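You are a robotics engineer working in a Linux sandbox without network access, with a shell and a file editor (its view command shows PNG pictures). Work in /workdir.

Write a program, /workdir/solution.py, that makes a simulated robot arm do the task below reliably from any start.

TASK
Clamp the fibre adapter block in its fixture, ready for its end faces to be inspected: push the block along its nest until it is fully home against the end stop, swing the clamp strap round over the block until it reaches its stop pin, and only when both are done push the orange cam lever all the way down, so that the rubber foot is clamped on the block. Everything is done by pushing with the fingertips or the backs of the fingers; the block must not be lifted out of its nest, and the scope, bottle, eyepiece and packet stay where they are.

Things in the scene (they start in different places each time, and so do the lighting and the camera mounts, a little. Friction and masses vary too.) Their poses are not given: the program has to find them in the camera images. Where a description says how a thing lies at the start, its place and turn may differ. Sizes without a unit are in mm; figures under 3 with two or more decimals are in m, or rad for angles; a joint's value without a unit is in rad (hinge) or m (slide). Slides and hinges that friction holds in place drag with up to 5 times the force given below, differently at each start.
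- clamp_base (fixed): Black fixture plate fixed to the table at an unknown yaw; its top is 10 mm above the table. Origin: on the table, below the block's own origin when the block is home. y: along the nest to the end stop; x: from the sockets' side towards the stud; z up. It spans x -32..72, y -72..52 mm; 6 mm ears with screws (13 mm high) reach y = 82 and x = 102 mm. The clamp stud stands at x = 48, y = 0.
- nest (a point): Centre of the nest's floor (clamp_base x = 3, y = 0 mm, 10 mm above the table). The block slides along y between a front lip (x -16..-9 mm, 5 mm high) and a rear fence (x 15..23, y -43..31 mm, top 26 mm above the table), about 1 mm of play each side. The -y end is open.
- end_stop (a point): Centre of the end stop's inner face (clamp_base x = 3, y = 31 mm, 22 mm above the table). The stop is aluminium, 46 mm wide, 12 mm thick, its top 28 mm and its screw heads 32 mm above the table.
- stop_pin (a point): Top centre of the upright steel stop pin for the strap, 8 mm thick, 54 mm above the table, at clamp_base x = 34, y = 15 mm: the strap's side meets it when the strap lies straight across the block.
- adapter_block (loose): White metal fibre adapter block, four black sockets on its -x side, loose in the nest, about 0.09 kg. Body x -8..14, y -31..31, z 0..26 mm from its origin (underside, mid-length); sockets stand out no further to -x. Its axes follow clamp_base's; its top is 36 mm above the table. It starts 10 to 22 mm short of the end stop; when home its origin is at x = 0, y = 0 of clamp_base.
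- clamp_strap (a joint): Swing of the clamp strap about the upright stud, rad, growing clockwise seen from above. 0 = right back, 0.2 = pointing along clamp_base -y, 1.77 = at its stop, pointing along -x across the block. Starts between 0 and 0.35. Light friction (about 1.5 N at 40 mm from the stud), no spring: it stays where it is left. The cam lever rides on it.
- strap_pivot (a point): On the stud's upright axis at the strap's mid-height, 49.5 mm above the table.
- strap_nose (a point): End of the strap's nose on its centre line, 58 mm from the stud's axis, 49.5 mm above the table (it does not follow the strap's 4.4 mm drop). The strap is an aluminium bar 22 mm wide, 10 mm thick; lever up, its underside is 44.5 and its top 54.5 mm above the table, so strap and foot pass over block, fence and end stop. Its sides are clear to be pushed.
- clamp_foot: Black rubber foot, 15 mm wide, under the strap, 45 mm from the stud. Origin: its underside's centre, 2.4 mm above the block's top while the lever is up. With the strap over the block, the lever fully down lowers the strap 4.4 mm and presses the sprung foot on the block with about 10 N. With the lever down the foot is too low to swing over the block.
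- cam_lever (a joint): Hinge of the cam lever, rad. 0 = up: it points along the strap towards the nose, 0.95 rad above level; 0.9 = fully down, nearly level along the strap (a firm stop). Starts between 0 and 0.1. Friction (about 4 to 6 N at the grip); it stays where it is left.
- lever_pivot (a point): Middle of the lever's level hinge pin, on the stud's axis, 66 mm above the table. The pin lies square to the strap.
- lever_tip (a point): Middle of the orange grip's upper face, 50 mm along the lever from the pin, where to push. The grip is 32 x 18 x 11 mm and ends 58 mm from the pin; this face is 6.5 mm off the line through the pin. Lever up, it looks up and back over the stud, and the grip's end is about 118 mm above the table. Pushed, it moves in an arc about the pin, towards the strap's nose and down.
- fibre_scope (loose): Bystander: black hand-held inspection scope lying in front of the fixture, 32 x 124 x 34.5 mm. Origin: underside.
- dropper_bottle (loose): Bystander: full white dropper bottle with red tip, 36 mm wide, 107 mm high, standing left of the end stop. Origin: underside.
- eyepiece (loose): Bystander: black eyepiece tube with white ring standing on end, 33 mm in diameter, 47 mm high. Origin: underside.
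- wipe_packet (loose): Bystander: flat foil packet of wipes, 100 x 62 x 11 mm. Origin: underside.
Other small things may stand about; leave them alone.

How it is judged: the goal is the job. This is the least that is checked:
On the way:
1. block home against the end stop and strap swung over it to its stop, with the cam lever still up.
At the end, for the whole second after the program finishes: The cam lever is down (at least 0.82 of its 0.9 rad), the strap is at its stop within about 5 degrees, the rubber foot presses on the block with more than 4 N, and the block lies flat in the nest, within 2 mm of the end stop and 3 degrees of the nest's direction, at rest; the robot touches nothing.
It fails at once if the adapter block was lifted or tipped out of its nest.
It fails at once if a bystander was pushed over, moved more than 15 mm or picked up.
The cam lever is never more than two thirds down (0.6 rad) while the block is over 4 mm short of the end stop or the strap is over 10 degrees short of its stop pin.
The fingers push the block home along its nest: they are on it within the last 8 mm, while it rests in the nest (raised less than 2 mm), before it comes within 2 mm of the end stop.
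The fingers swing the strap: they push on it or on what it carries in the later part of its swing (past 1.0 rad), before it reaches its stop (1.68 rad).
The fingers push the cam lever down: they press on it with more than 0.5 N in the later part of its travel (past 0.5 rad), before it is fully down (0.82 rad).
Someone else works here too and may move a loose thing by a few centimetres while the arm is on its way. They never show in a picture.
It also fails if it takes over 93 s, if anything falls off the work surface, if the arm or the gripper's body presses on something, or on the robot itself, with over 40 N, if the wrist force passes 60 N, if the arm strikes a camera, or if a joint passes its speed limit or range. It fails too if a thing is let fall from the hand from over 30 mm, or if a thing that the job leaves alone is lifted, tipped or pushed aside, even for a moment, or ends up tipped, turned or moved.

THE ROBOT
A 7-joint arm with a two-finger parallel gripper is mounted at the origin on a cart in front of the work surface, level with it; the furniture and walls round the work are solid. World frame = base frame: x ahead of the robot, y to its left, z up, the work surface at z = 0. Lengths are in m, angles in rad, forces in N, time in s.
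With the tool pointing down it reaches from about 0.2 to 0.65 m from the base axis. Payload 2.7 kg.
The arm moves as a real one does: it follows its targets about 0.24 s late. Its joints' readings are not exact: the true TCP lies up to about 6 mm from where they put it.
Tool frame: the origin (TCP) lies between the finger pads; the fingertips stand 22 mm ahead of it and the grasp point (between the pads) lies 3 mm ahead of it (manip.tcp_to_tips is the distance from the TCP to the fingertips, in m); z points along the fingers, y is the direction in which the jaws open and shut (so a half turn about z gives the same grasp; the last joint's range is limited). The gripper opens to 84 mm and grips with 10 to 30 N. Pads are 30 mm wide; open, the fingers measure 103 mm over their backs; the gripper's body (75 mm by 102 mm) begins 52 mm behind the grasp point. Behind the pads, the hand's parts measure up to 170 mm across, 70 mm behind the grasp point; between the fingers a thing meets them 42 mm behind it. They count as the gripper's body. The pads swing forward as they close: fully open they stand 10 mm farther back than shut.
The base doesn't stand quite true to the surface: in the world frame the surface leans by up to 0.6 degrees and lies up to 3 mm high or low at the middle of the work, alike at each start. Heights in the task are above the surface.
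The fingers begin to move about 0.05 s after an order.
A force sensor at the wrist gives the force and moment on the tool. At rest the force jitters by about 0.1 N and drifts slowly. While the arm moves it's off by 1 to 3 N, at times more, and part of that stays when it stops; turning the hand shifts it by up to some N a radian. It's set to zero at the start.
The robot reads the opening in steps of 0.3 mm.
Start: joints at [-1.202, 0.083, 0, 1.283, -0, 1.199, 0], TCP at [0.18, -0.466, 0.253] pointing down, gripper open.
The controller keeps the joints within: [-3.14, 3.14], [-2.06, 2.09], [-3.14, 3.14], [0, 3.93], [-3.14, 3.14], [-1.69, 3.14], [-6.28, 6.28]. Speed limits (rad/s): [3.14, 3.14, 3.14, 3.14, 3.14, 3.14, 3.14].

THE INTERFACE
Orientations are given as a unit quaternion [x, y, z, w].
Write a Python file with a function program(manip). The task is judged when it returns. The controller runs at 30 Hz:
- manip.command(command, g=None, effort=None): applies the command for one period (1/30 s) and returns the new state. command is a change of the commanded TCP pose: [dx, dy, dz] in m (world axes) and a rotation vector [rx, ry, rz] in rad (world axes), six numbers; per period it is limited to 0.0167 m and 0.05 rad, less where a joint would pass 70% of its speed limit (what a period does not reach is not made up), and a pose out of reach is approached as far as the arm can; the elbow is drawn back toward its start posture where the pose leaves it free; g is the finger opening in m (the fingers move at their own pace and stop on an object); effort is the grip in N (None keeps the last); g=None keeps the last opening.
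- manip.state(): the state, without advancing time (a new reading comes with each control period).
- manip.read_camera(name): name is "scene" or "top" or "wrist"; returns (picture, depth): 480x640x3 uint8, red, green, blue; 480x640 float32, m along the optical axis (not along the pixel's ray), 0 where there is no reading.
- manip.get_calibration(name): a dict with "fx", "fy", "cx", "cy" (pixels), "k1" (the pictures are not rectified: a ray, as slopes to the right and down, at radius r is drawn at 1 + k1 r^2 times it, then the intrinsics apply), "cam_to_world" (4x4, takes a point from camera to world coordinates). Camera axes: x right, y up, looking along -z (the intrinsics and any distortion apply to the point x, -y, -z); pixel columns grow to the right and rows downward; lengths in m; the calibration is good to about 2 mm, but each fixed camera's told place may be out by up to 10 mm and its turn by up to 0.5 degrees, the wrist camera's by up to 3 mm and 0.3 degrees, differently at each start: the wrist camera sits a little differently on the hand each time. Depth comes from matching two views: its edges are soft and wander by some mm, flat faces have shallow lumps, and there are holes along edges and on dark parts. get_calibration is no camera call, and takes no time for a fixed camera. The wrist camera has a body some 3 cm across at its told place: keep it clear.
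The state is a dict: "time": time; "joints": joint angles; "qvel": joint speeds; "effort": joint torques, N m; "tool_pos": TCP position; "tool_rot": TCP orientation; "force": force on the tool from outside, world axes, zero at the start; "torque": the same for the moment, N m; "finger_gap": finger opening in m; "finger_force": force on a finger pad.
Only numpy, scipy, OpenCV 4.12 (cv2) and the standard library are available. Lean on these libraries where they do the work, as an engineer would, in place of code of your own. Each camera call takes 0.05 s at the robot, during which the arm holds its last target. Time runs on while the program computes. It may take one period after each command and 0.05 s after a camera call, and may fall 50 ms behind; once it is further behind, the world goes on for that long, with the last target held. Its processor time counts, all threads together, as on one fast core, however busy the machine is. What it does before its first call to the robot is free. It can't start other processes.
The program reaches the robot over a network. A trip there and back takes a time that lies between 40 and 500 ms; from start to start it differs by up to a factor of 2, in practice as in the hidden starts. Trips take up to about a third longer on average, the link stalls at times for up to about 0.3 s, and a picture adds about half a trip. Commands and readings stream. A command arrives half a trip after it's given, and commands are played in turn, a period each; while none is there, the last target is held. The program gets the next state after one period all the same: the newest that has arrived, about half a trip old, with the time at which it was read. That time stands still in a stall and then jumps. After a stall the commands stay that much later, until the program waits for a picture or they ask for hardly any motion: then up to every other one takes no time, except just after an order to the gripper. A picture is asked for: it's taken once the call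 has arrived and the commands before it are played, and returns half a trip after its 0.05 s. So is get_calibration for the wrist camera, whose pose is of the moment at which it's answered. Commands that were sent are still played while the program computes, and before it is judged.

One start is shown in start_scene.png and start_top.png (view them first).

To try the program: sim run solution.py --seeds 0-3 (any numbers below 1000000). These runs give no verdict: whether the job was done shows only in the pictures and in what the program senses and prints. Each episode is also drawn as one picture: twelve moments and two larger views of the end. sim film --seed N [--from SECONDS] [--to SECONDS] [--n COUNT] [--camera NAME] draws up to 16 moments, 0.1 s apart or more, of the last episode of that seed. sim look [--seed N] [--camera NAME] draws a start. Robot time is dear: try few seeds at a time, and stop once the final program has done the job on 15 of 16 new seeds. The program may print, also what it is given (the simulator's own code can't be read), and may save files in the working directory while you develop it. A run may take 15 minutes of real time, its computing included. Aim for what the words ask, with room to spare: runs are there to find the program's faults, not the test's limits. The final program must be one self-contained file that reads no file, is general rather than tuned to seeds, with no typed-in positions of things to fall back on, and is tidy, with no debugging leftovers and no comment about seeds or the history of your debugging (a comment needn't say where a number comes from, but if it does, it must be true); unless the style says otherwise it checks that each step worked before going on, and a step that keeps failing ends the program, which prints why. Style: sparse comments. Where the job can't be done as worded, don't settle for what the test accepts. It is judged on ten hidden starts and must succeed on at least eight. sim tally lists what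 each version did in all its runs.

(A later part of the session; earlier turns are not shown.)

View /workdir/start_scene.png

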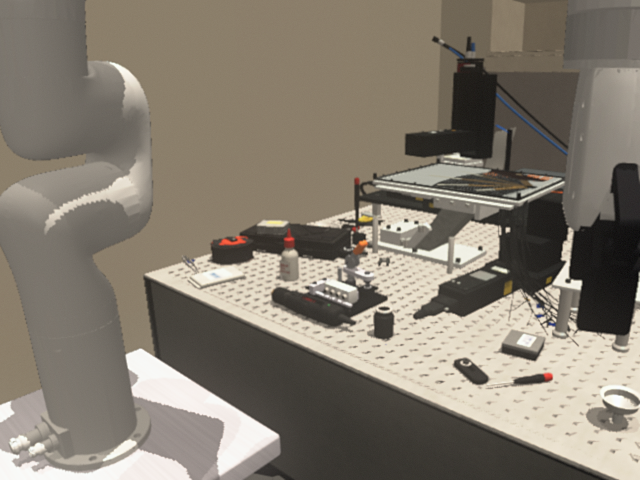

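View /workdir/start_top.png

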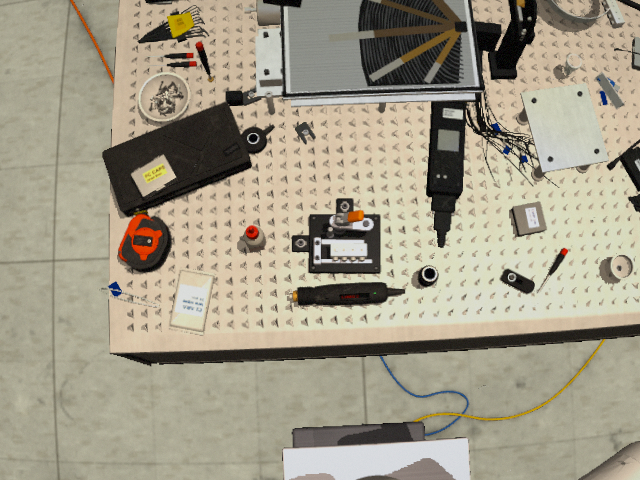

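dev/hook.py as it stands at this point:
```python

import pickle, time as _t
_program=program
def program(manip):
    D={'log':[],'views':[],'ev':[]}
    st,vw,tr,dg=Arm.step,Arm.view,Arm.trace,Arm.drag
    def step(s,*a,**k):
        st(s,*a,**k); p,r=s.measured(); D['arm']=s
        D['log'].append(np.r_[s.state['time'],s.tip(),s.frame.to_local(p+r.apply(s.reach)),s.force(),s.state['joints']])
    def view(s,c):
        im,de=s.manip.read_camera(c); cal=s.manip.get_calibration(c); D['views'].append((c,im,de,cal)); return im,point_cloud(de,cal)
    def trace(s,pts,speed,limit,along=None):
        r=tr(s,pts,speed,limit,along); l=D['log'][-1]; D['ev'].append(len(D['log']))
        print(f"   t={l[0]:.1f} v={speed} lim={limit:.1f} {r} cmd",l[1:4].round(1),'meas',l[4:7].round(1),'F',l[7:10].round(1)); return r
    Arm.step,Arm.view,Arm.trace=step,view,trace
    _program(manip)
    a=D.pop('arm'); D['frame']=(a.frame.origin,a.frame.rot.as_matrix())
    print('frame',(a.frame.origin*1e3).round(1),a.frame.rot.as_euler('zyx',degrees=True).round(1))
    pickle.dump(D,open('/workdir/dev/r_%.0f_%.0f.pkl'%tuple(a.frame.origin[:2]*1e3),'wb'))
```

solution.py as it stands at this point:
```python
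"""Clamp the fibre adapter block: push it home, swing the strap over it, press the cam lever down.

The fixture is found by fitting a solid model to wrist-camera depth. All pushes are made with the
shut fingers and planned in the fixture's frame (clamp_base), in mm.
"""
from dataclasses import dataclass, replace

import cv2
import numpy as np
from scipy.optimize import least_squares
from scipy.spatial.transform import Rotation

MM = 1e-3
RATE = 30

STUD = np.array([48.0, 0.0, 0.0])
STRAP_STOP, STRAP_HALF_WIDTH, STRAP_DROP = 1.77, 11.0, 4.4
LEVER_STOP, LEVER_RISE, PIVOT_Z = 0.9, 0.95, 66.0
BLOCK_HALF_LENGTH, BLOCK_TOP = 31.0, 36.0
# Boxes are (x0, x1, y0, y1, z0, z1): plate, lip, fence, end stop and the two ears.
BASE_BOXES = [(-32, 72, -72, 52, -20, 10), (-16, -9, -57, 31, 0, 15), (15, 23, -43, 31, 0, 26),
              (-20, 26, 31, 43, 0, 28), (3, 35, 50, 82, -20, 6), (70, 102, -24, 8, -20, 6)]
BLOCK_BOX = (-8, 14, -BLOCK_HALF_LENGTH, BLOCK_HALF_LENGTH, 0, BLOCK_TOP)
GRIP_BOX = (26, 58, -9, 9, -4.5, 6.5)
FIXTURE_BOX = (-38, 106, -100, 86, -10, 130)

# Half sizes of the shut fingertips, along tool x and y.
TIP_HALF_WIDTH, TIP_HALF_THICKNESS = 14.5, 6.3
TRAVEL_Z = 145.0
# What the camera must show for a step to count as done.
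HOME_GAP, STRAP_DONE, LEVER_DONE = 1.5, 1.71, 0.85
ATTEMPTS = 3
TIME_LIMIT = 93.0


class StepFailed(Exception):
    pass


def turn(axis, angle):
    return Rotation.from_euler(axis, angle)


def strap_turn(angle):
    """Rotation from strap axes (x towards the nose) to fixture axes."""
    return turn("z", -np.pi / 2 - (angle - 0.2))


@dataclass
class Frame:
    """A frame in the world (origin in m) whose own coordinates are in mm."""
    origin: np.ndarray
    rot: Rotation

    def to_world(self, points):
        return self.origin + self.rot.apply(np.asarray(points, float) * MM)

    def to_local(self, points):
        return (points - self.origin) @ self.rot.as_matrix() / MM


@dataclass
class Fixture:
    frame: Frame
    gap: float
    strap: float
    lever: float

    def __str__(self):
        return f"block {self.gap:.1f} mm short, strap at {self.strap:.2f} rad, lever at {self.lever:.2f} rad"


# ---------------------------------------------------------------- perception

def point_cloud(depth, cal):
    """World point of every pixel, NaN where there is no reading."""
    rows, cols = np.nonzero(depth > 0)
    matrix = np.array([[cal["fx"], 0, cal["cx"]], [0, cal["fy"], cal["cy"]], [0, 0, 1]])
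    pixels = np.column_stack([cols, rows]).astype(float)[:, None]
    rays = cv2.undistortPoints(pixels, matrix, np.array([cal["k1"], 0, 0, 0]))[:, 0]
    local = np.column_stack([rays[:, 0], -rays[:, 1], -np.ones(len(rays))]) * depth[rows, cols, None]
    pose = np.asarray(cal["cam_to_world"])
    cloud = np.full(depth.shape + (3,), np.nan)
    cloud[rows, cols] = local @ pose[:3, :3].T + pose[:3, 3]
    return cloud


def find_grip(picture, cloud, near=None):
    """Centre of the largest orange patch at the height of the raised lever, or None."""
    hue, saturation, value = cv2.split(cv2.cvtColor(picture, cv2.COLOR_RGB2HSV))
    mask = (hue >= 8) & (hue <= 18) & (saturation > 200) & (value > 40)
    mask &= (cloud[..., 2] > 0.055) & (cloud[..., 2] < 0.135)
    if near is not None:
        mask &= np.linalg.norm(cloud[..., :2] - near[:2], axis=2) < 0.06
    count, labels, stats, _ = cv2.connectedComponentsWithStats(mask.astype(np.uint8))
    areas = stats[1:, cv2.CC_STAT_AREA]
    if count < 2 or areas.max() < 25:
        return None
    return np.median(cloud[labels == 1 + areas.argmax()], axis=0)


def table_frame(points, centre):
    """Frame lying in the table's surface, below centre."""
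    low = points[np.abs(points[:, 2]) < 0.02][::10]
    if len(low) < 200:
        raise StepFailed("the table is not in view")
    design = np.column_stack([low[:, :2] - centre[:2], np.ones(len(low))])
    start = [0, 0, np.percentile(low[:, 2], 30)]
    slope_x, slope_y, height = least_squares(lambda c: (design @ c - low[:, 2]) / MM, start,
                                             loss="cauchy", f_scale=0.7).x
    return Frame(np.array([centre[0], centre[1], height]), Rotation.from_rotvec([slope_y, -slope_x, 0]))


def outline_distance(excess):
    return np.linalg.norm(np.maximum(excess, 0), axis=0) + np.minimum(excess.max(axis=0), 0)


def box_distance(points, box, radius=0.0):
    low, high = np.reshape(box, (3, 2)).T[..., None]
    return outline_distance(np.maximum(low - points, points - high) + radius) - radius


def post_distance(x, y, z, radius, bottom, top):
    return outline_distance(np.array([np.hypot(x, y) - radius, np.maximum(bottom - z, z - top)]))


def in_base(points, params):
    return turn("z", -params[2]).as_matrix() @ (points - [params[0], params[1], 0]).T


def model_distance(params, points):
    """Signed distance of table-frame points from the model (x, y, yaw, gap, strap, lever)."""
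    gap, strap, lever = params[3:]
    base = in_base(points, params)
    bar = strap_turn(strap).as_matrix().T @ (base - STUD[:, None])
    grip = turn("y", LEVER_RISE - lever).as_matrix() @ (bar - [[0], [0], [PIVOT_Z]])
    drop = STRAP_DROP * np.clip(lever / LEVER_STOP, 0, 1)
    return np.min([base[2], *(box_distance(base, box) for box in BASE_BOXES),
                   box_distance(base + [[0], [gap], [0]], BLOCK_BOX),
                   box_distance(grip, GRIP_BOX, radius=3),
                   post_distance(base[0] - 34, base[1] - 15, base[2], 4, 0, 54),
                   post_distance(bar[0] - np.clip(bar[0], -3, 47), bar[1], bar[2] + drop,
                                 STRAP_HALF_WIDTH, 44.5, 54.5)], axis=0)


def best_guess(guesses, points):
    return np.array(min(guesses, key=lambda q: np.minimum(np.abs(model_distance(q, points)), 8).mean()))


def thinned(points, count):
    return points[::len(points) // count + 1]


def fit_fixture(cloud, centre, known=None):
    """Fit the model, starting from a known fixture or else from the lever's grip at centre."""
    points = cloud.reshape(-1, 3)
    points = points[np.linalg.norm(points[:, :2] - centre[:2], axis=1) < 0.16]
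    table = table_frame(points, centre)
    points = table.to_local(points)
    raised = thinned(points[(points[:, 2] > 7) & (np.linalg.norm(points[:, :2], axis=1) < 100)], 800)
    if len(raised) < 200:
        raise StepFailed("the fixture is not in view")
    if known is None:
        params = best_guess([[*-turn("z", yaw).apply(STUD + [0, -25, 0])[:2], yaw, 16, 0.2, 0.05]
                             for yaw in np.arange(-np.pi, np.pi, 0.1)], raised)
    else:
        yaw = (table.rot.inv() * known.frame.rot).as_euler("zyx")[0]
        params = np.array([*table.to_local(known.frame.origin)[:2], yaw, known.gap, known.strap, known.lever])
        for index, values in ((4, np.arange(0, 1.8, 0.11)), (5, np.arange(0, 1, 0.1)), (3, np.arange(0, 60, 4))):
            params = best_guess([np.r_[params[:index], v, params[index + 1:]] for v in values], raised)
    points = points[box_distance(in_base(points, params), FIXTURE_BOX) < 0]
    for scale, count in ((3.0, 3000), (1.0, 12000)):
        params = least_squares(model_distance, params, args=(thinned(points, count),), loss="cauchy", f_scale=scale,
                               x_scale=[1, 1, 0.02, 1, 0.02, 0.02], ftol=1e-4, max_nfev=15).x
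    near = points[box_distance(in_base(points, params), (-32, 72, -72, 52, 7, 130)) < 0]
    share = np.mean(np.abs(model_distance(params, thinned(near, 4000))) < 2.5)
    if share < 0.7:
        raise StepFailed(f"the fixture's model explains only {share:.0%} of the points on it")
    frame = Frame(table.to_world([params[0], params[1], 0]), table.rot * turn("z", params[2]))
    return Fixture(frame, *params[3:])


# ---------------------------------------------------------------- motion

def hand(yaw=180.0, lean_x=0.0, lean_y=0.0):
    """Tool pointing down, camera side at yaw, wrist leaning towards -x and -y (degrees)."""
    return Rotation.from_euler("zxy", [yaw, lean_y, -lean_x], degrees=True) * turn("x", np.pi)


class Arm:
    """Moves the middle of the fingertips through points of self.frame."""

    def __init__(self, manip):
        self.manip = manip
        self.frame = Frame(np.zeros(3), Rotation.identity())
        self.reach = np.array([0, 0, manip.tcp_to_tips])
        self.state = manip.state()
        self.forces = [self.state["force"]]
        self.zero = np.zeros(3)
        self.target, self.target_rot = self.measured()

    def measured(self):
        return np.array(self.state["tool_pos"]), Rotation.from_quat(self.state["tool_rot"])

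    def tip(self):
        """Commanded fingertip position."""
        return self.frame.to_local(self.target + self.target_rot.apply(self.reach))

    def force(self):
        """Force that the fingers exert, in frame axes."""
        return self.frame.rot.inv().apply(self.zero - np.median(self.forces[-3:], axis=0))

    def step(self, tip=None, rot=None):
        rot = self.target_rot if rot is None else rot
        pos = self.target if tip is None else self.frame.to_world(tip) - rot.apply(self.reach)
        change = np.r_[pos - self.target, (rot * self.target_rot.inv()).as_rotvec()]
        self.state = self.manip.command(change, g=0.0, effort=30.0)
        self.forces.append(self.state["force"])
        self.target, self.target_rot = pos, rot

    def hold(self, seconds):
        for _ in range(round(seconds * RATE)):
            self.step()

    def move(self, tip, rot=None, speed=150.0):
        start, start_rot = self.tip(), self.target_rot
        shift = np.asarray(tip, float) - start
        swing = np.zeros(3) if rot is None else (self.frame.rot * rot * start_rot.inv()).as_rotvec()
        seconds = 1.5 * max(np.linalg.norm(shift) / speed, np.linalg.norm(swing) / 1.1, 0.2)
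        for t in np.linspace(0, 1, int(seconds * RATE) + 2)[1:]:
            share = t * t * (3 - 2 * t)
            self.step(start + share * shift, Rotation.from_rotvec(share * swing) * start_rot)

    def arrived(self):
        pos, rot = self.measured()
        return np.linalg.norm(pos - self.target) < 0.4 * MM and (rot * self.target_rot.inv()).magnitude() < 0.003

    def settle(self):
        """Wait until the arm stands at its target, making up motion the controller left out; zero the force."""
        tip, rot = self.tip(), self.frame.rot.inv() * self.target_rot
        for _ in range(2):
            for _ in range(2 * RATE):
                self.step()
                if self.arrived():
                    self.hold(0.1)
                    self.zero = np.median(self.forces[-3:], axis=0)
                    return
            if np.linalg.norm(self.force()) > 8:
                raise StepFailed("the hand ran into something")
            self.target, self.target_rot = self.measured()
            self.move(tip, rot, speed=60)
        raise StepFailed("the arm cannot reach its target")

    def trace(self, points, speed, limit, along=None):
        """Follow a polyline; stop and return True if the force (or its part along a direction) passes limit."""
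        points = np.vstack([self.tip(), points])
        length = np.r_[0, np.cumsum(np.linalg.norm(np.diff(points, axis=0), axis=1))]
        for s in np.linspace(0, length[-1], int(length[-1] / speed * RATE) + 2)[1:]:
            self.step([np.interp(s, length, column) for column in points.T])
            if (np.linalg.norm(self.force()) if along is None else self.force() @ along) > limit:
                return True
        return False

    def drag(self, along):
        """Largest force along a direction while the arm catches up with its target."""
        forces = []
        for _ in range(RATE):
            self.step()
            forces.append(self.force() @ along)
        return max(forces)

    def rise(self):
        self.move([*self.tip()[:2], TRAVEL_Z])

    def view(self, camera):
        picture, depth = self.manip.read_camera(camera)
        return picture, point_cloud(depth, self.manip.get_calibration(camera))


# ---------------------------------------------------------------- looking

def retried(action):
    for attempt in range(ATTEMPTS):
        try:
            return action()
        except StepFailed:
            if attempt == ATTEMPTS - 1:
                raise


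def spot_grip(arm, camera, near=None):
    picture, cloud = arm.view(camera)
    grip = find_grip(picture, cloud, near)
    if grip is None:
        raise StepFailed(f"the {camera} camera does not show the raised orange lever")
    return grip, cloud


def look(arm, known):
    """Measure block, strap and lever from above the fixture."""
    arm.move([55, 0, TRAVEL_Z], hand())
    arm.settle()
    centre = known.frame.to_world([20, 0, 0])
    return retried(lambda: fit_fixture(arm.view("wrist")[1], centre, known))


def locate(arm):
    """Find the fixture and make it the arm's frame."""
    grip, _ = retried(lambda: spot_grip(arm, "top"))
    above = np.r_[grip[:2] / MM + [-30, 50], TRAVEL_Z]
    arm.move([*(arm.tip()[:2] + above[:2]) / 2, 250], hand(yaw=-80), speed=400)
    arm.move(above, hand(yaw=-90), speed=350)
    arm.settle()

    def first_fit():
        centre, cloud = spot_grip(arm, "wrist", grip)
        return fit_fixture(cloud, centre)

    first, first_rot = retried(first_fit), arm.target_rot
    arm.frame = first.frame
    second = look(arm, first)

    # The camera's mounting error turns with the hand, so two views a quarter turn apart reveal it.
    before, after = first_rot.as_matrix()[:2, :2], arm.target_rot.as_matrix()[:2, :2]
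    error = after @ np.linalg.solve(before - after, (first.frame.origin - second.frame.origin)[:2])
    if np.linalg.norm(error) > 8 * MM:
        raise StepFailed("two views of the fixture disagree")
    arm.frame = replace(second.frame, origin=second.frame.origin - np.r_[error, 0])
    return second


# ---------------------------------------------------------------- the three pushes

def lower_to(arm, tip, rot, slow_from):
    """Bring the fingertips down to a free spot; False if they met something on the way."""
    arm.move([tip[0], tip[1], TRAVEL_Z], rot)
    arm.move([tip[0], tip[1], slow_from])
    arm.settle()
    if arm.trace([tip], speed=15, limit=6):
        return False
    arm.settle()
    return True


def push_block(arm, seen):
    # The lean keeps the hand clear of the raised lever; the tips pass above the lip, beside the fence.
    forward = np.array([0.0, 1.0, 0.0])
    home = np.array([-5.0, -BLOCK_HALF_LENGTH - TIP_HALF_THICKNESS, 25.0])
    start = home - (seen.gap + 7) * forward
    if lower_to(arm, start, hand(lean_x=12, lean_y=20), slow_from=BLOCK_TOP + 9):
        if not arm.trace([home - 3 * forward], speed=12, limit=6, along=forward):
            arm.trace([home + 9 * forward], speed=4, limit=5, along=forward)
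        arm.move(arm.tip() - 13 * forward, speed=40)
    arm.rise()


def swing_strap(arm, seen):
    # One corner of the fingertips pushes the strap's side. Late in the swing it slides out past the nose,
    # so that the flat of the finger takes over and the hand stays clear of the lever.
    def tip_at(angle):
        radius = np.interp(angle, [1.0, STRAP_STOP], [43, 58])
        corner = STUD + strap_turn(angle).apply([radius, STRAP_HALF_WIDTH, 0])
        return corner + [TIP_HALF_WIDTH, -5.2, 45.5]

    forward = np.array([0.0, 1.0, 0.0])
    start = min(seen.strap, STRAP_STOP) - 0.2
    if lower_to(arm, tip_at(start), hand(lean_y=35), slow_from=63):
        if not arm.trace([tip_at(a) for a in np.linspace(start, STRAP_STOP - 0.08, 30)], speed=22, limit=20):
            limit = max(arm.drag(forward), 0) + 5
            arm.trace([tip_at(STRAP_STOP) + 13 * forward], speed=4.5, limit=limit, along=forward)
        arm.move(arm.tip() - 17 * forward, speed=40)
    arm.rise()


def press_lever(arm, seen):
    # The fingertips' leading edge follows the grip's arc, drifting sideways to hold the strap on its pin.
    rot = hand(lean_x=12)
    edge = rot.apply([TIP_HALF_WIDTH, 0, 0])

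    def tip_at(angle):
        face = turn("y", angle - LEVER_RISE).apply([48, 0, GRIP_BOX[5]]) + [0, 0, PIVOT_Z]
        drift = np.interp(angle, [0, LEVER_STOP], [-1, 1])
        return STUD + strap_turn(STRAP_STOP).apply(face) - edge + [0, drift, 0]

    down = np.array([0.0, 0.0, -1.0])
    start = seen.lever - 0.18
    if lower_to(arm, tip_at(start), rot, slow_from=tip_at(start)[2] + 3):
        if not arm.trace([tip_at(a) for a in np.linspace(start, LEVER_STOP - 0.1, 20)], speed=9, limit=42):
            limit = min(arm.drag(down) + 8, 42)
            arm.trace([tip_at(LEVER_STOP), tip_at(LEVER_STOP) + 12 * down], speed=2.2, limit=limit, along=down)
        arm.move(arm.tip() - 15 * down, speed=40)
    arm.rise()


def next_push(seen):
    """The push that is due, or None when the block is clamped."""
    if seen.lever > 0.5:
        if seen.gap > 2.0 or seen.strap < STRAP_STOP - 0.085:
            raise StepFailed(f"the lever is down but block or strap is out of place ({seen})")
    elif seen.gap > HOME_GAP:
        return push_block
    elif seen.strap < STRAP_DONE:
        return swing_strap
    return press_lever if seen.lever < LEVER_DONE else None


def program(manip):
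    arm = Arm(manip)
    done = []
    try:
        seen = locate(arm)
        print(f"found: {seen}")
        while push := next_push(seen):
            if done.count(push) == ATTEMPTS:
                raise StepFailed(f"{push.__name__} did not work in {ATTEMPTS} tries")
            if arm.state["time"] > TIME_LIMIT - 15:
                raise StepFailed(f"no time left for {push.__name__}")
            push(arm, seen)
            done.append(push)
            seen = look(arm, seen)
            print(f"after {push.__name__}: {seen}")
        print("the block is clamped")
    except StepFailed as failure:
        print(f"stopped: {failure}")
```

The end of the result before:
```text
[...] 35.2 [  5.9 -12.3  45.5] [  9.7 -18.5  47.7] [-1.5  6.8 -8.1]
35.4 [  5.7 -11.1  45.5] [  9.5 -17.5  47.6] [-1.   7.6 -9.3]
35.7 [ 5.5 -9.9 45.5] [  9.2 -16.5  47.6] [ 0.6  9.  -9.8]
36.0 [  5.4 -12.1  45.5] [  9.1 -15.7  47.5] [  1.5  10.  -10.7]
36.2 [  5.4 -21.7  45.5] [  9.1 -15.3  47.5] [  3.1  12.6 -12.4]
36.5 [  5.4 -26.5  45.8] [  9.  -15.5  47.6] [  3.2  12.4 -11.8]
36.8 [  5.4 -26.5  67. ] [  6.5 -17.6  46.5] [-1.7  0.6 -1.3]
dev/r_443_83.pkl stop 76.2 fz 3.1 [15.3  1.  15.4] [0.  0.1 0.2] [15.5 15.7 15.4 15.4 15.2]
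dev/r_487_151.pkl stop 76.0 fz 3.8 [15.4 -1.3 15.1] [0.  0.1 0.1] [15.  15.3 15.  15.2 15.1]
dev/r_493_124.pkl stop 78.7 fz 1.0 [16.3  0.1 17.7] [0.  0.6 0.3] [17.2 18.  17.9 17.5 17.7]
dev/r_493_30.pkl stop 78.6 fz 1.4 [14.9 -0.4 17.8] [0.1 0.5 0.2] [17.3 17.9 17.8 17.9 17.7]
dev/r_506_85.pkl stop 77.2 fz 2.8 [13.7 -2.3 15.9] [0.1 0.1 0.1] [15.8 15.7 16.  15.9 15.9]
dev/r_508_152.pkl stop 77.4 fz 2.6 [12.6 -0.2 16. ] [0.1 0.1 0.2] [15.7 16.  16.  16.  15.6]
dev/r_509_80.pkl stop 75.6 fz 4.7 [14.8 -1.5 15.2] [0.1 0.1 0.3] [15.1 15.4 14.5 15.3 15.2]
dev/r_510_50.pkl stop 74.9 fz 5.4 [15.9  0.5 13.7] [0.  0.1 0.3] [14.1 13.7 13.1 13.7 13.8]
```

```bash
cd /workdir; cat > dev/t3.py <<'E'
import sys; sys.path.insert(0,'.')
from solution import *
import pickle,glob
fs=sys.argv[1:] or sorted(glob.glob('dev/r_*pkl'))
def ortho(v,fr,z=20):
    c,im,de,cal=v
    X,Y=np.meshgrid(np.linspace(110,-130,150),np.linspace(210,-210,262),indexing='ij')
    P=point_cloud(de,cal).reshape(-1,3); ok=~np.isnan(P[:,0]); p=fr.to_local(P[ok]); col=im.reshape(-1,3)[ok][:,::-1]
    o=np.argsort(p[:,2]); o=o[(p[o,2]<120)]; I=np.zeros((150,262,3),'u1')
    r=((110-p[o,0])/1.6).astype(int); cc=((210-p[o,1])/1.6).astype(int); k=(r>=0)&(r<150)&(cc>=0)&(cc<262)
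    I[r[k],cc[k]]=col[o][k]; return I
rows=[]
for f in fs:
    D=pickle.load(open(f,'rb')); fr=Frame(D['frame'][0],Rotation.from_matrix(D['frame'][1])); V=D['views']
    rows.append(np.hstack([ortho(V[i],fr) for i in (0,1,2,3,-1)]))
cv2.imwrite('dev/t.png',cv2.resize(np.vstack(rows),None,fx=1.4,fy=1.4))
E
python3 dev/t3.py
```

View /workdir/dev/t.png

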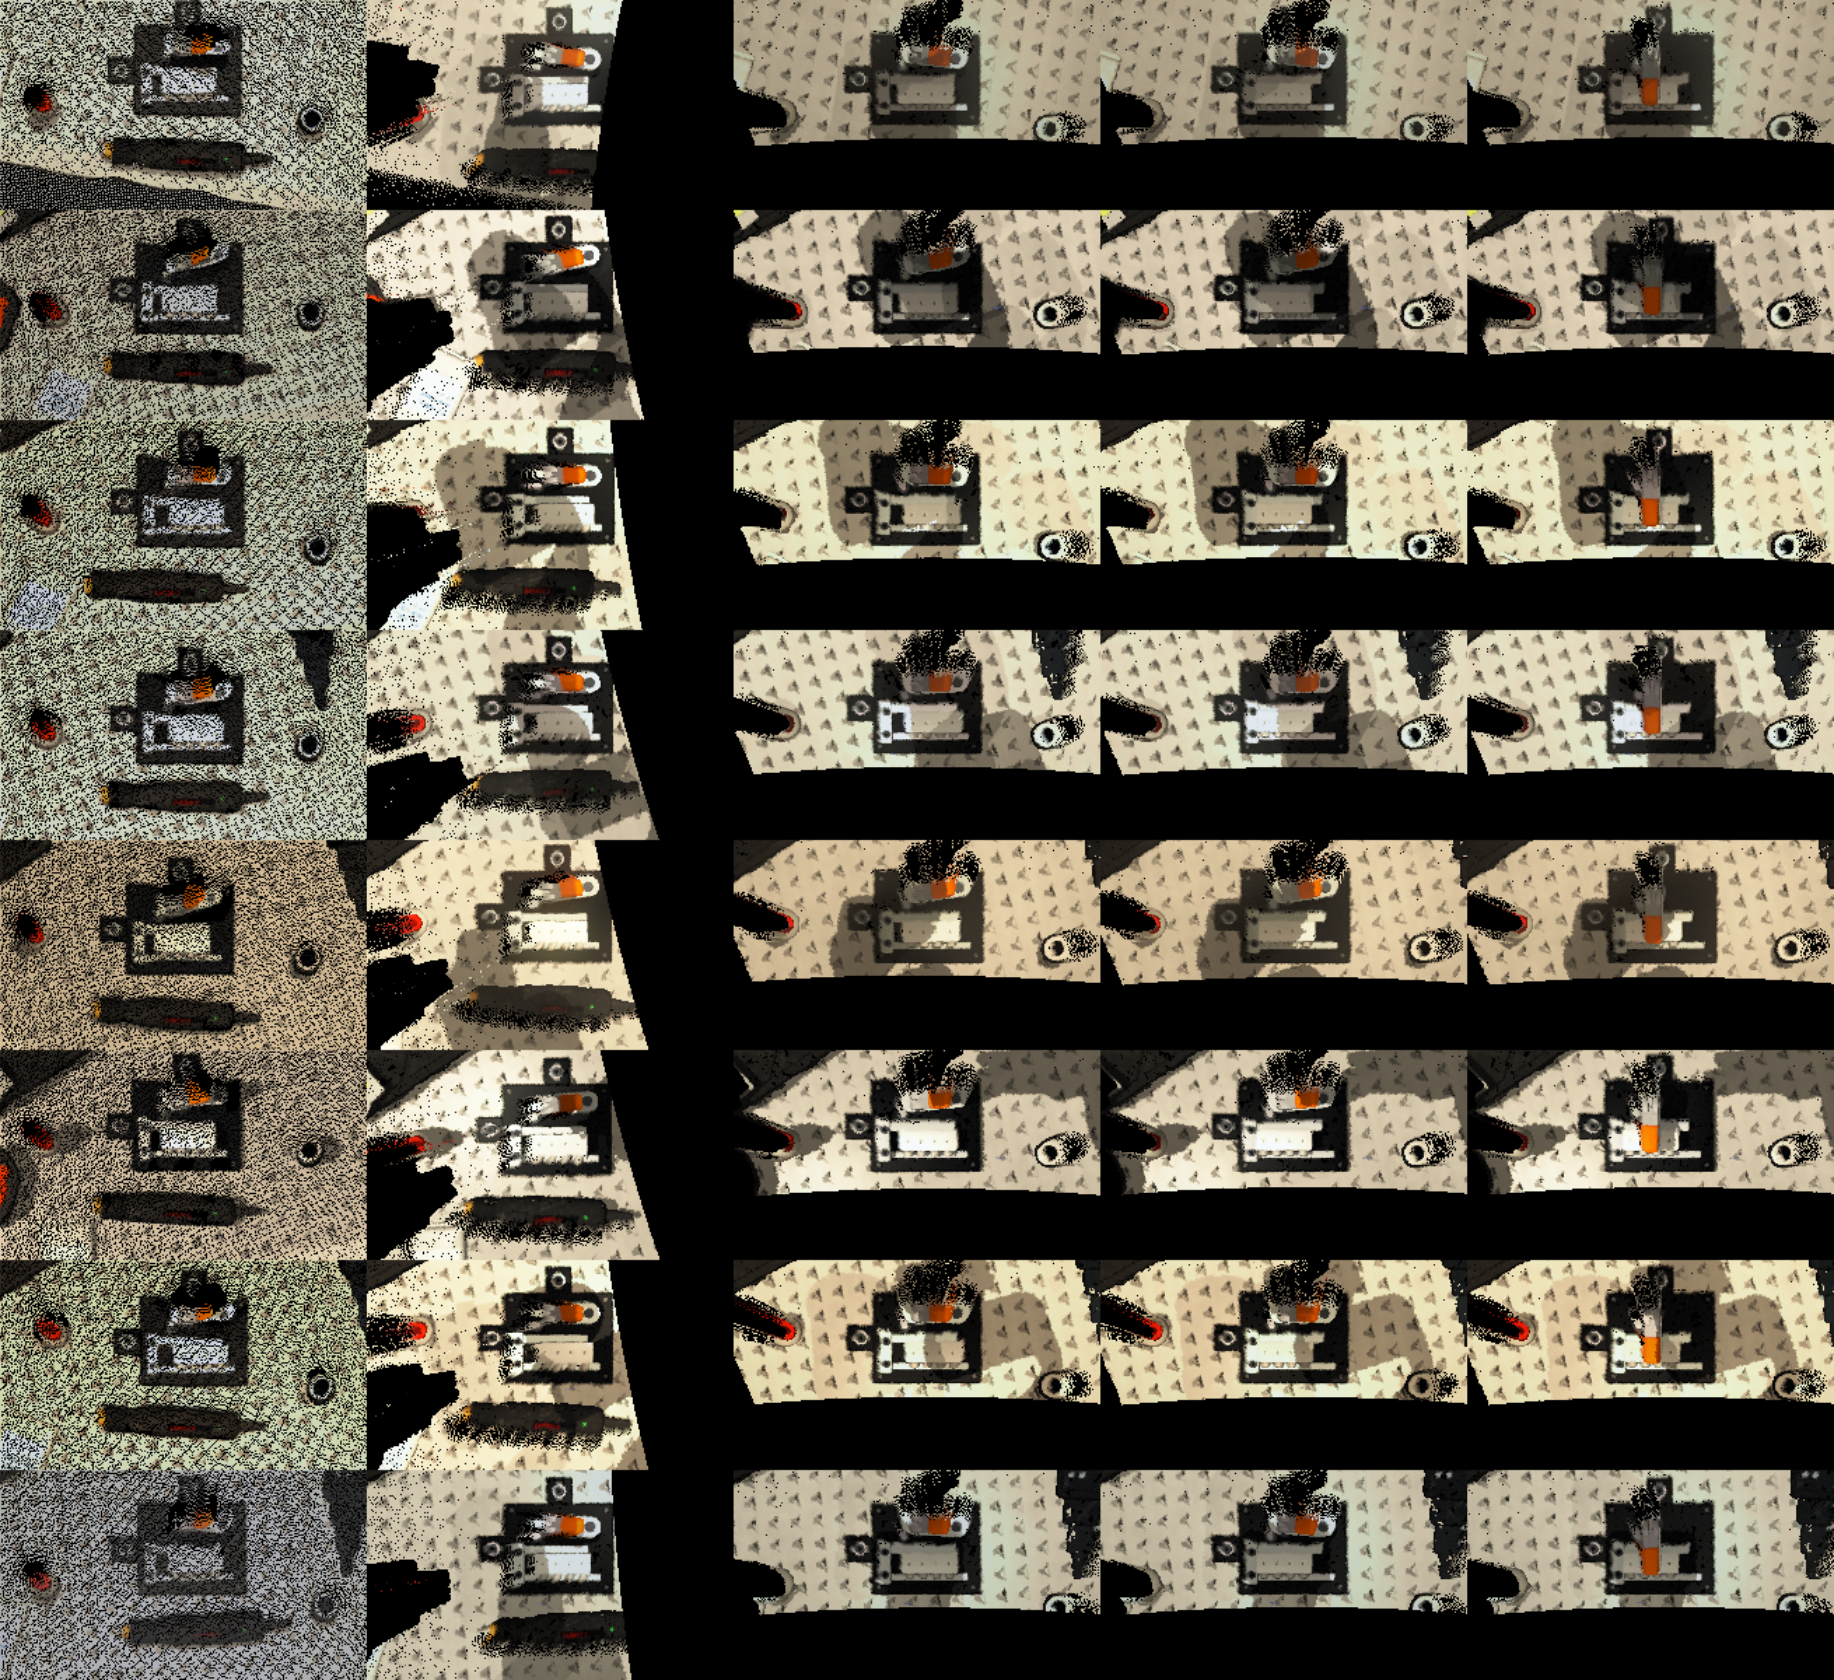

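```bash
cd /workdir; python3 - <<'E'
s=open('solution.py').read()
def rep(a,b):
    global s
    assert s.count(a)==1,a
    s=s.replace(a,b)
rep('''TRAVEL_Z = 145.0
''','''# Tool z at which the fingers' flat side ends in the depth picture of a truly mounted wrist camera.
SEEN_FINGER_END = 16.4
TRAVEL_Z = 145.0
FORWARD, DOWN = np.array([0.0, 1.0, 0.0]), np.array([0.0, 0.0, -1.0])
MAX_FORCE = 42.0
''')
rep("= 1.5, 1.71, 0.85","= 1.8, 1.71, 0.85")
rep("TIME_LIMIT = 93.0","TIME_LIMIT, PUSH_TIME = 93.0, 18.0")
rep("TIME_LIMIT - 15","TIME_LIMIT - PUSH_TIME")
rep('''    raised = thinned(points[(points[:, 2] > 7) & (np.linalg.norm(points[:, :2], axis=1) < 100)], 800)
''','''    raised = thinned(points[box_distance(points.T, (-90, 90, -90, 90, 7, 130)) < 0], 800)
''')
rep('''    return Fixture(frame, *params[3:])
''','''    return Fixture(frame, *params[3:])


def height_error(cloud, tool):
    """How much too high the wrist camera puts things (mm), judged by where it sees the shut fingers end."""
    points = tool.to_local(cloud.reshape(-1, 3))
    points = points[box_distance(points.T, (TIP_HALF_WIDTH - 9, TIP_HALF_WIDTH + 9, -5, 5, -15, 30)) < 0]
    if len(points) < 200:
        raise StepFailed("the wrist camera does not show the fingers")
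    side = points[np.abs(points[:, 0] - np.median(points[:, 0])) < 2.5]
    return np.clip(SEEN_FINGER_END - np.percentile(side[:, 2], 97), -4, 4)
''')
rep('''    def trace(self, points, speed, limit, along=None):
        """Follow a polyline; stop and return True if the force (or its part along a direction) passes limit."""''','''    def trace(self, points, speed, limit=MAX_FORCE, along=None):
        """Follow a polyline; stop and return True once the force (or its part along a direction) passes limit."""''')
rep('''            if (np.linalg.norm(self.force()) if along is None else self.force() @ along) > limit:
''','''            total = np.linalg.norm(self.force())
            if total > MAX_FORCE or (total if along is None else self.force() @ along) > limit:
''')
rep("[-30, 50]","[-30, 40]")
rep('''        return fit_fixture(cloud, centre)

    first, first_rot = retried(first_fit), arm.target_rot
''','''        return fit_fixture(cloud, centre), height_error(cloud, Frame(*arm.measured()))

    first, too_high = retried(first_fit)
    first_rot = arm.target_rot
''')
rep("np.r_[error, 0]","np.r_[error, too_high * MM]")
rep('''    if arm.trace([tip], speed=15, limit=6):
''','''    if arm.trace([tip], speed=8, limit=6) or arm.drag(DOWN) > 6:
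''')
s=s.replace("    forward = np.array([0.0, 1.0, 0.0])\n","").replace("    down = np.array([0.0, 0.0, -1.0])\n","")
s=s.replace("* forward","* FORWARD").replace("=forward","=FORWARD").replace("(forward)","(FORWARD)").replace("* down","* DOWN").replace("=down","=DOWN").replace("(down)","(DOWN)")
rep("-5.2, 45.5]","-5.2, 44.0]")
rep("0) + 5\n","0) + 6\n")
rep("speed=9, limit=42)","speed=9)")
rep("min(arm.drag(DOWN) + 8, 42)","arm.drag(DOWN) + 8")
rep("        if seen.gap > 2.0 or seen.strap < STRAP_STOP - 0.085:","        if seen.gap > HOME_GAP or seen.strap < STRAP_DONE:")
open('solution.py','w').write(s)
h=open('dev/hook.py').read().replace("limit,along=None","limit=MAX_FORCE,along=None"); open('dev/hook.py','w').write(h)
from solution import *
import pickle,glob
T=np.array([[0,.8245,.5658,.0993],[1,0,0,-.0213],[0,.5658,-.8245,-.0925],[0,0,0,1]])
for f in sorted(glob.glob('dev/r_*pkl')):
    D=pickle.load(open(f,'rb')); c,im,de,cal=D['views'][0]; C=point_cloud(de,cal); P=C.reshape(-1,3)
    fr=Frame(D['frame'][0],Rotation.from_matrix(D['frame'][1])); g=find_grip(im,C)
    hs=cv2.cvtColor(im,cv2.COLOR_RGB2HSV); m=(np.linalg.norm(C[...,:2]-g[:2],axis=2)<.02)&(hs[...,1]>200)
    c,im,de,cal=D['views'][1]; C1=point_cloud(de,cal); g1=find_grip(im,C1,g); F=fit_fixture(C1,g1)
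    print(f,[np.percentile(P[(P[:,2]>z)&(P[:,0]>.62)&(P[:,1]>-.25)&(P[:,1]<.2),0],.3).round(3) for z in (.1,.17)],g.round(3),m.sum(),np.percentile(hs[m][:,0],[5,50,95]),F,
      height_error(point_cloud(de,dict(cal,cam_to_world=T)),Frame(np.zeros(3),Rotation.identity())).round(1))
E
cat solution.py dev/hook.py > dev/run.py; sim run dev/run.py --seeds 6,8,10,11 | grep -v "v=8 .*False"
```

```text
dev/r_443_83.pkl [np.float64(0.705), np.float64(0.706)] [0.499 0.074 0.092] 135 [ 12.  12. 135.] block 11.4 mm short, strap at 0.30 rad, lever at 0.10 rad 0.7
dev/r_487_151.pkl [np.float64(0.696), np.float64(0.696)] [0.537 0.125 0.093] 121 [ 12.  13. 124.] block 11.6 mm short, strap at -0.01 rad, lever at 0.06 rad 1.2
dev/r_493_124.pkl [np.float64(0.691), np.float64(0.692)] [0.532 0.095 0.09 ] 127 [11. 12. 17.] block 17.6 mm short, strap at 0.23 rad, lever at 0.09 rad -1.0
dev/r_493_30.pkl [np.float64(0.685), np.float64(0.686)] [0.523 0.    0.085] 142 [12. 13. 18.] block 17.7 mm short, strap at 0.17 rad, lever at 0.06 rad -1.1
dev/r_506_85.pkl [np.float64(0.688), np.float64(0.69)] [0.542 0.064 0.084] 152 [ 12.    13.   106.05] block 12.9 mm short, strap at 0.04 rad, lever at 0.08 rad 0.4
dev/r_508_152.pkl [np.float64(0.7), np.float64(0.7)] [0.555 0.122 0.096] 117 [12. 14. 16.] block 13.2 mm short, strap at 0.11 rad, lever at 0.09 rad 0.3
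dev/r_509_80.pkl [np.float64(0.692), np.float64(0.692)] [0.549 0.049 0.101] 104 [12. 13. 19.] block 18.5 mm short, strap at 0.19 rad, lever at 0.08 rad 1.0
dev/r_510_50.pkl [np.float64(0.695), np.float64(0.695)] [0.555 0.025 0.089] 64 [10.15 11.   17.85] block 14.6 mm short, strap at 0.25 rad, lever at 0.06 rad 2.2
seed 6: ran (61.68 s, 0.8 s of it while the program computed)
  peaks (forces smoothed over 0.04 s; joint_speed as a share of its limit): {'wrist_N': 23.82, 'joint_speed': 0.38}
  printed:
    found: block 15.1 mm short, strap at 0.26 rad, lever at 0.06 rad
       t=17.8 v=12 lim=6.0 False cmd [ -5.  -40.3  25. ] meas [ -5.  -49.5  25. ] F [-0.1  0.   0.5]
       t=19.9 v=4 lim=5.0 True cmd [ -5.  -31.9  25. ] meas [ -4.5 -37.2  25. ] F [ 1.1  5.2 -0.9]
    after push_block: block -0.2 mm short, strap at 0.26 rad, lever at 0.06 rad
       t=34.6 v=22 lim=20.0 False cmd [  7.1 -20.7  44. ] meas [ 18.6 -33.8  45. ] F [-6.1  3.3 -0.3]
       t=38.5 v=4.5 lim=10.6 True cmd [ 5.2 -7.7 44. ] meas [  7.5 -15.7  44.8] F [ 2.8 10.8 -6.1]
    after swing_strap: block -0.1 mm short, strap at 1.79 rad, lever at 0.06 rad
       t=51.5 v=9 lim=42.0 False cmd [15.7  0.7 82.6] meas [19.3 -0.3 90.6] F [ 1.   2.1 -5.3]
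       t=56.6 v=2.2 lim=13.7 True cmd [14.6  1.  73.8] meas [15.3 -0.1 77. ] F [  8.6   4.2 -14.2]
    after press_lever: block -0.3 mm short, strap at 1.78 rad, lever at 0.90 rad
    the block is clamped
    frame [509.8  49.6   3.2] [-4.3 -0.9 -0.3]
seed 8: ran (61.45 s, 0.84 s of it while the program computed)
  peaks (forces smoothed over 0.04 s; joint_speed as a share of its limit): {'wrist_N': 23.19, 'joint_speed': 0.41}
  printed:
    found: block 18.1 mm short, strap at 0.19 rad, lever at 0.08 rad
       t=18.1 v=12 lim=6.0 False cmd [ -5.  -40.3  25. ] meas [ -5.  -48.8  25. ] F [0.  0.1 0.1]
       t=20.2 v=4 lim=5.0 True cmd [ -5. -32.  25.] meas [ -4.5 -36.9  24.9] F [ 1.8  5.4 -1.4]
    after push_block: block 0.2 mm short, strap at 0.19 rad, lever at 0.08 rad
       t=35.0 v=22 lim=20.0 False cmd [  7.1 -20.7  44. ] meas [ 19.7 -34.7  44.9] F [-4.8  3.8 -0.3]
       t=38.8 v=4.5 lim=10.6 True cmd [ 5.3 -8.4 44. ] meas [  7.6 -15.4  44.6] F [ 3.8 11.5 -6.8]
    after swing_strap: block 0.1 mm short, strap at 1.78 rad, lever at 0.08 rad
       t=51.4 v=9 lim=42.0 False cmd [15.7  0.7 82.6] meas [18.4 -0.2 89.1] F [ 1.9  3.  -5.3]
       t=56.4 v=2.2 lim=13.7 True cmd [14.6  1.  73.9] meas [15.   0.  76.7] F [  9.5   5.4 -13.9]
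    after press_lever: block -0.7 mm short, strap at 1.78 rad, lever at 0.90 rad
    the block is clamped
    frame [509.1  79.6   3.6] [-9.5 -0.9 -0.1]
seed 10: ran (59.53 s, 0.98 s of it while the program computed)
  peaks (forces smoothed over 0.04 s; joint_speed as a share of its limit): {'wrist_N': 23.13, 'joint_speed': 0.45}
  printed:
    found: block 20.9 mm short, strap at 0.16 rad, lever at 0.03 rad
       t=17.8 v=12 lim=6.0 False cmd [ -5.  -40.3  25. ] meas [ -5.  -47.1  25. ] F [ 0.1  0.5 -0.3]
       t=19.6 v=4 lim=5.0 True cmd [ -5. -33.  25.] meas [ -4.4 -36.9  25.1] F [ 1.2  5.1 -2.2]
    after push_block: block 0.4 mm short, strap at 0.17 rad, lever at 0.03 rad
       t=34.0 v=22 lim=20.0 False cmd [  7.1 -20.7  44. ] meas [ 17.6 -32.4  44.8] F [-4.4  2.9 -0.3]
       t=37.4 v=4.5 lim=9.8 True cmd [  5.5 -10.1  44. ] meas [  7.6 -15.7  44.5] F [ 3.8 10.1 -7.2]
    after swing_strap: block -0.4 mm short, strap at 1.79 rad, lever at 0.04 rad
       t=50.0 v=9 lim=42.0 False cmd [15.7  0.7 82.6] meas [18.6 -0.2 89.1] F [ 0.5  3.1 -5.1]
       t=54.8 v=2.2 lim=13.2 True cmd [14.6  1.  74.4] meas [15.3  0.1 77.2] F [  7.5   6.1 -13.9]
    after press_lever: block -0.8 mm short, strap at 1.78 rad, lever at 0.90 rad
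    the block is clamped
    frame [471.4  91.2   2.3] [-12.3  -0.7  -0.4]
seed 11: ran (56.36 s, 0.78 s of it while the program computed)
  peaks (forces smoothed over 0.04 s; joint_speed as a share of its limit): {'wrist_N': 20.62, 'joint_speed': 0.5}
  printed:
    found: block 11.0 mm short, strap at 0.11 rad, lever at 0.06 rad
       t=16.6 v=12 lim=6.0 False cmd [ -5.  -40.3  25. ] meas [ -5.  -47.2  25. ] F [0.3 0.7 0.2]
       t=18.0 v=4 lim=5.0 True cmd [ -5.  -34.6  25. ] meas [ -4.2 -38.4  25. ] F [ 0.5  5.  -1.5]
    after push_block: block 0.4 mm short, strap at 0.12 rad, lever at 0.06 rad
       t=32.3 v=22 lim=20.0 False cmd [  7.1 -20.7  44. ] meas [ 15.2 -29.9  44.5] F [-3.5  3.  -0.2]
       t=35.5 v=4.5 lim=9.5 True cmd [  5.7 -11.1  44. ] meas [  7.4 -15.3  44.2] F [ 3.8  9.6 -6.6]
    after swing_strap: block 0.1 mm short, strap at 1.77 rad, lever at 0.07 rad
       t=47.4 v=9 lim=42.0 False cmd [15.7  0.7 82.6] meas [18.7 -0.3 88.5] F [-0.9  4.2 -4.3]
       t=51.7 v=2.2 lim=12.4 True cmd [14.6  1.  75.6] meas [16.   0.1 78.3] F [  3.9   7.3 -12.6]
    after press_lever: block -0.2 mm short, strap at 1.79 rad, lever at 0.90 rad
    the block is clamped
    frame [448.7 142.5   0.8] [-16.2  -0.9   0.1]
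seed 6 drawn, picture: /workdir/pics/film_22_6.png
seed 8 drawn, picture: /workdir/pics/film_22_8.png
seed 10 drawn, picture: /workdir/pics/film_22_10.png
seed 11 drawn, picture: /workdir/pics/film_22_11.png
4 run
```

```bash
cd /workdir; python3 - <<'E'
s=open('solution.py').read()
a=s.index("    mask = (hue >= 8)"); b=s.index("def table_frame")
s=s[:a]+'''    mask = (hue >= 8) & (hue <= 18) & (saturation > 170) & (value > 40) & (cloud[..., 2] > 0)
    count, labels, stats, _ = cv2.connectedComponentsWithStats(mask.astype(np.uint8))
    for label in sorted(range(1, count), key=lambda i: -stats[i, cv2.CC_STAT_AREA]):
        if stats[label, cv2.CC_STAT_AREA] < 25:
            break
        centre = np.median(cloud[labels == label], axis=0)
        if 0.065 < centre[2] < 0.13 and (near is None or np.linalg.norm(centre[:2] - near[:2]) < 0.06):
            return centre
    return None


'''+s[b:]
open('solution.py','w').write(s)
from solution import *
import pickle,glob,time
for f in sorted(glob.glob('dev/r_*pkl')):
    D=pickle.load(open(f,'rb')); c,im,de,cal=D['views'][0]; C=point_cloud(de,cal)
    hue, saturation, value = cv2.split(cv2.cvtColor(im, cv2.COLOR_RGB2HSV))
    mask = (hue >= 8) & (hue <= 18) & (saturation > 170) & (value > 40) & (C[..., 2] > 0)
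    n,l,st,_=cv2.connectedComponentsWithStats(mask.astype('u1')); g=find_grip(im,C)
    c,im,de,cal=D['views'][1]; t=time.time(); g1=find_grip(im,point_cloud(de,cal),g)
    print(f,g.round(3),g1.round(3),round(time.time()-t,2),[(int(st[i,4]),float(np.median(C[l==i][:,2]).round(3))) for i in range(1,n) if st[i,4]>12])
E
cat > dev/fault.py <<'E'

_np=next_push; _n=[0]
def next_push(seen):
    _n[0]+=1
    if _n[0]==1:
        seen.gap-=12; print('FAULT: block believed 12 mm nearer home')
    if _n[0]==4:
        print('FAULT: extra block push with the strap across'); return push_block
    return _np(seen)
E
cat solution.py dev/fault.py dev/hook.py > dev/runf.py; sim run dev/runf.py --seeds 10
```

```text
dev/r_443_83.pkl [0.499 0.074 0.092] [0.49  0.061 0.113] 0.07 [(13, 0.247), (504, 0.046), (37, 0.045), (103, 0.092), (37, 0.018)]
dev/r_449_142.pkl [0.477 0.109 0.089] [0.487 0.102 0.113] 0.06 [(58, 0.24), (508, 0.187), (19, 0.02), (22, 0.019), (124, 0.089), (33, 0.017)]
dev/r_471_91.pkl [0.511 0.064 0.086] [0.514 0.055 0.114] 0.06 [(623, 0.18), (106, 0.031), (107, 0.086), (96, 0.037), (110, 0.037), (22, 0.011)]
dev/r_487_151.pkl [0.537 0.125 0.093] [0.535 0.114 0.115] 0.05 [(103, 0.093), (365, 0.047), (30, 0.048), (36, 0.042), (28, 0.017)]
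dev/r_493_124.pkl [0.532 0.096 0.089] [0.534 0.087 0.111] 0.06 [(130, 0.089), (674, 0.042)]
dev/r_493_30.pkl [0.523 0.    0.085] [ 0.532 -0.01   0.112] 0.06 [(145, 0.085), (686, 0.038), (16, 0.02)]
dev/r_506_85.pkl [0.542 0.065 0.083] [0.551 0.046 0.113] 0.05 [(17, 0.181), (27, 0.181), (136, 0.083), (36, 0.016)]
dev/r_508_152.pkl [0.555 0.123 0.095] [0.549 0.113 0.112] 0.06 [(105, 0.204), (38, 0.202), (72, 0.201), (62, 0.199), (122, 0.095), (35, 0.051), (22, 0.054), (66, 0.056), (18, 0.056), (28, 0.03)]
dev/r_509_80.pkl [0.549 0.049 0.101] [0.552 0.042 0.115] 0.05 [(97, 0.101), (713, 0.048), (14, 0.016), (14, 0.025)]
dev/r_510_50.pkl [0.556 0.024 0.084] [0.552 0.016 0.116] 0.06 [(107, 0.084), (277, 0.04), (22, 0.039), (78, 0.04), (23, 0.036)]
seed 10: ran (80.59 s, 1.3 s of it while the program computed)
  peaks (forces smoothed over 0.04 s; joint_speed as a share of its limit): {'wrist_N': 50.22, 'joint_speed': 0.45}
  printed:
    found: block 20.8 mm short, strap at 0.16 rad, lever at 0.04 rad
    FAULT: block believed 12 mm nearer home
       t=14.1 v=8 lim=6.0 True cmd [ -5.  -53.1  28.4] meas [ -4.1 -53.   34.4] F [ 1.3  0.8 -7.6]
    after push_block: block 20.1 mm short, strap at 0.17 rad, lever at 0.04 rad
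       t=23.3 v=8 lim=6.0 False cmd [ -5.  -64.4  25. ] meas [ -5.  -64.5  29. ] F [ 0.1  0.1 -0.2]
       t=26.4 v=12 lim=6.0 False cmd [ -5.  -40.3  25. ] meas [ -5.  -46.4  25. ] F [ 0.4  0.5 -0.1]
       t=28.2 v=4 lim=5.0 True cmd [ -5.  -33.4  25. ] meas [ -4.9 -37.   24.9] F [ 3.4  5.1 -3.6]
    after push_block: block -0.3 mm short, strap at 0.17 rad, lever at 0.03 rad
       t=37.6 v=8 lim=6.0 False cmd [ 83.  -44.5  44. ] meas [ 83.  -44.5  48.6] F [-0.4 -0.3 -0.3]
       t=42.6 v=22 lim=20.0 False cmd [  7.1 -20.7  44. ] meas [ 17.7 -32.5  44.8] F [-4.9  2.9 -0.2]
       t=46.0 v=4.5 lim=9.9 True cmd [  5.6 -10.4  44. ] meas [  7.6 -15.8  44.5] F [ 3.2 10.  -6.9]
    after swing_strap: block 0.3 mm short, strap at 1.78 rad, lever at 0.04 rad
    FAULT: extra block push with the strap across
       t=55.5 v=8 lim=6.0 False cmd [ -5.  -44.6  25. ] meas [ -5.  -44.5  29.1] F [0.1 0.3 0. ]
       t=57.0 v=12 lim=6.0 False cmd [ -5.  -40.3  25. ] meas [ -5.  -44.6  25. ] F [-0.1 -0.3 -0.1]
       t=58.7 v=4 lim=5.0 True cmd [ -5.  -33.7  25. ] meas [ -4.8 -37.   24.9] F [ 3.9  5.1 -3.7]
    after push_block: block 0.4 mm short, strap at 1.77 rad, lever at 0.04 rad
       t=64.8 v=8 lim=6.0 False cmd [ 45.9  -1.  114.6] meas [ 45.9  -1.  117.6] F [-0.  -0.  -0.2]
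       t=71.0 v=9 lim=42.0 False cmd [15.7  0.7 82.6] meas [18.1 -0.2 88. ] F [ 1.1  3.6 -5.4]
       t=75.8 v=2.2 lim=13.5 True cmd [14.6  1.  74.4] meas [15.2  0.1 77.1] F [  7.5   6.  -13.7]
    after press_lever: block 0.1 mm short, strap at 1.78 rad, lever at 0.90 rad
    the block is clamped
    frame [471.4  91.3   2.5] [-12.2  -0.8  -0.4]
seed 10 drawn, picture: /workdir/pics/film_23_10.png
1 run
```

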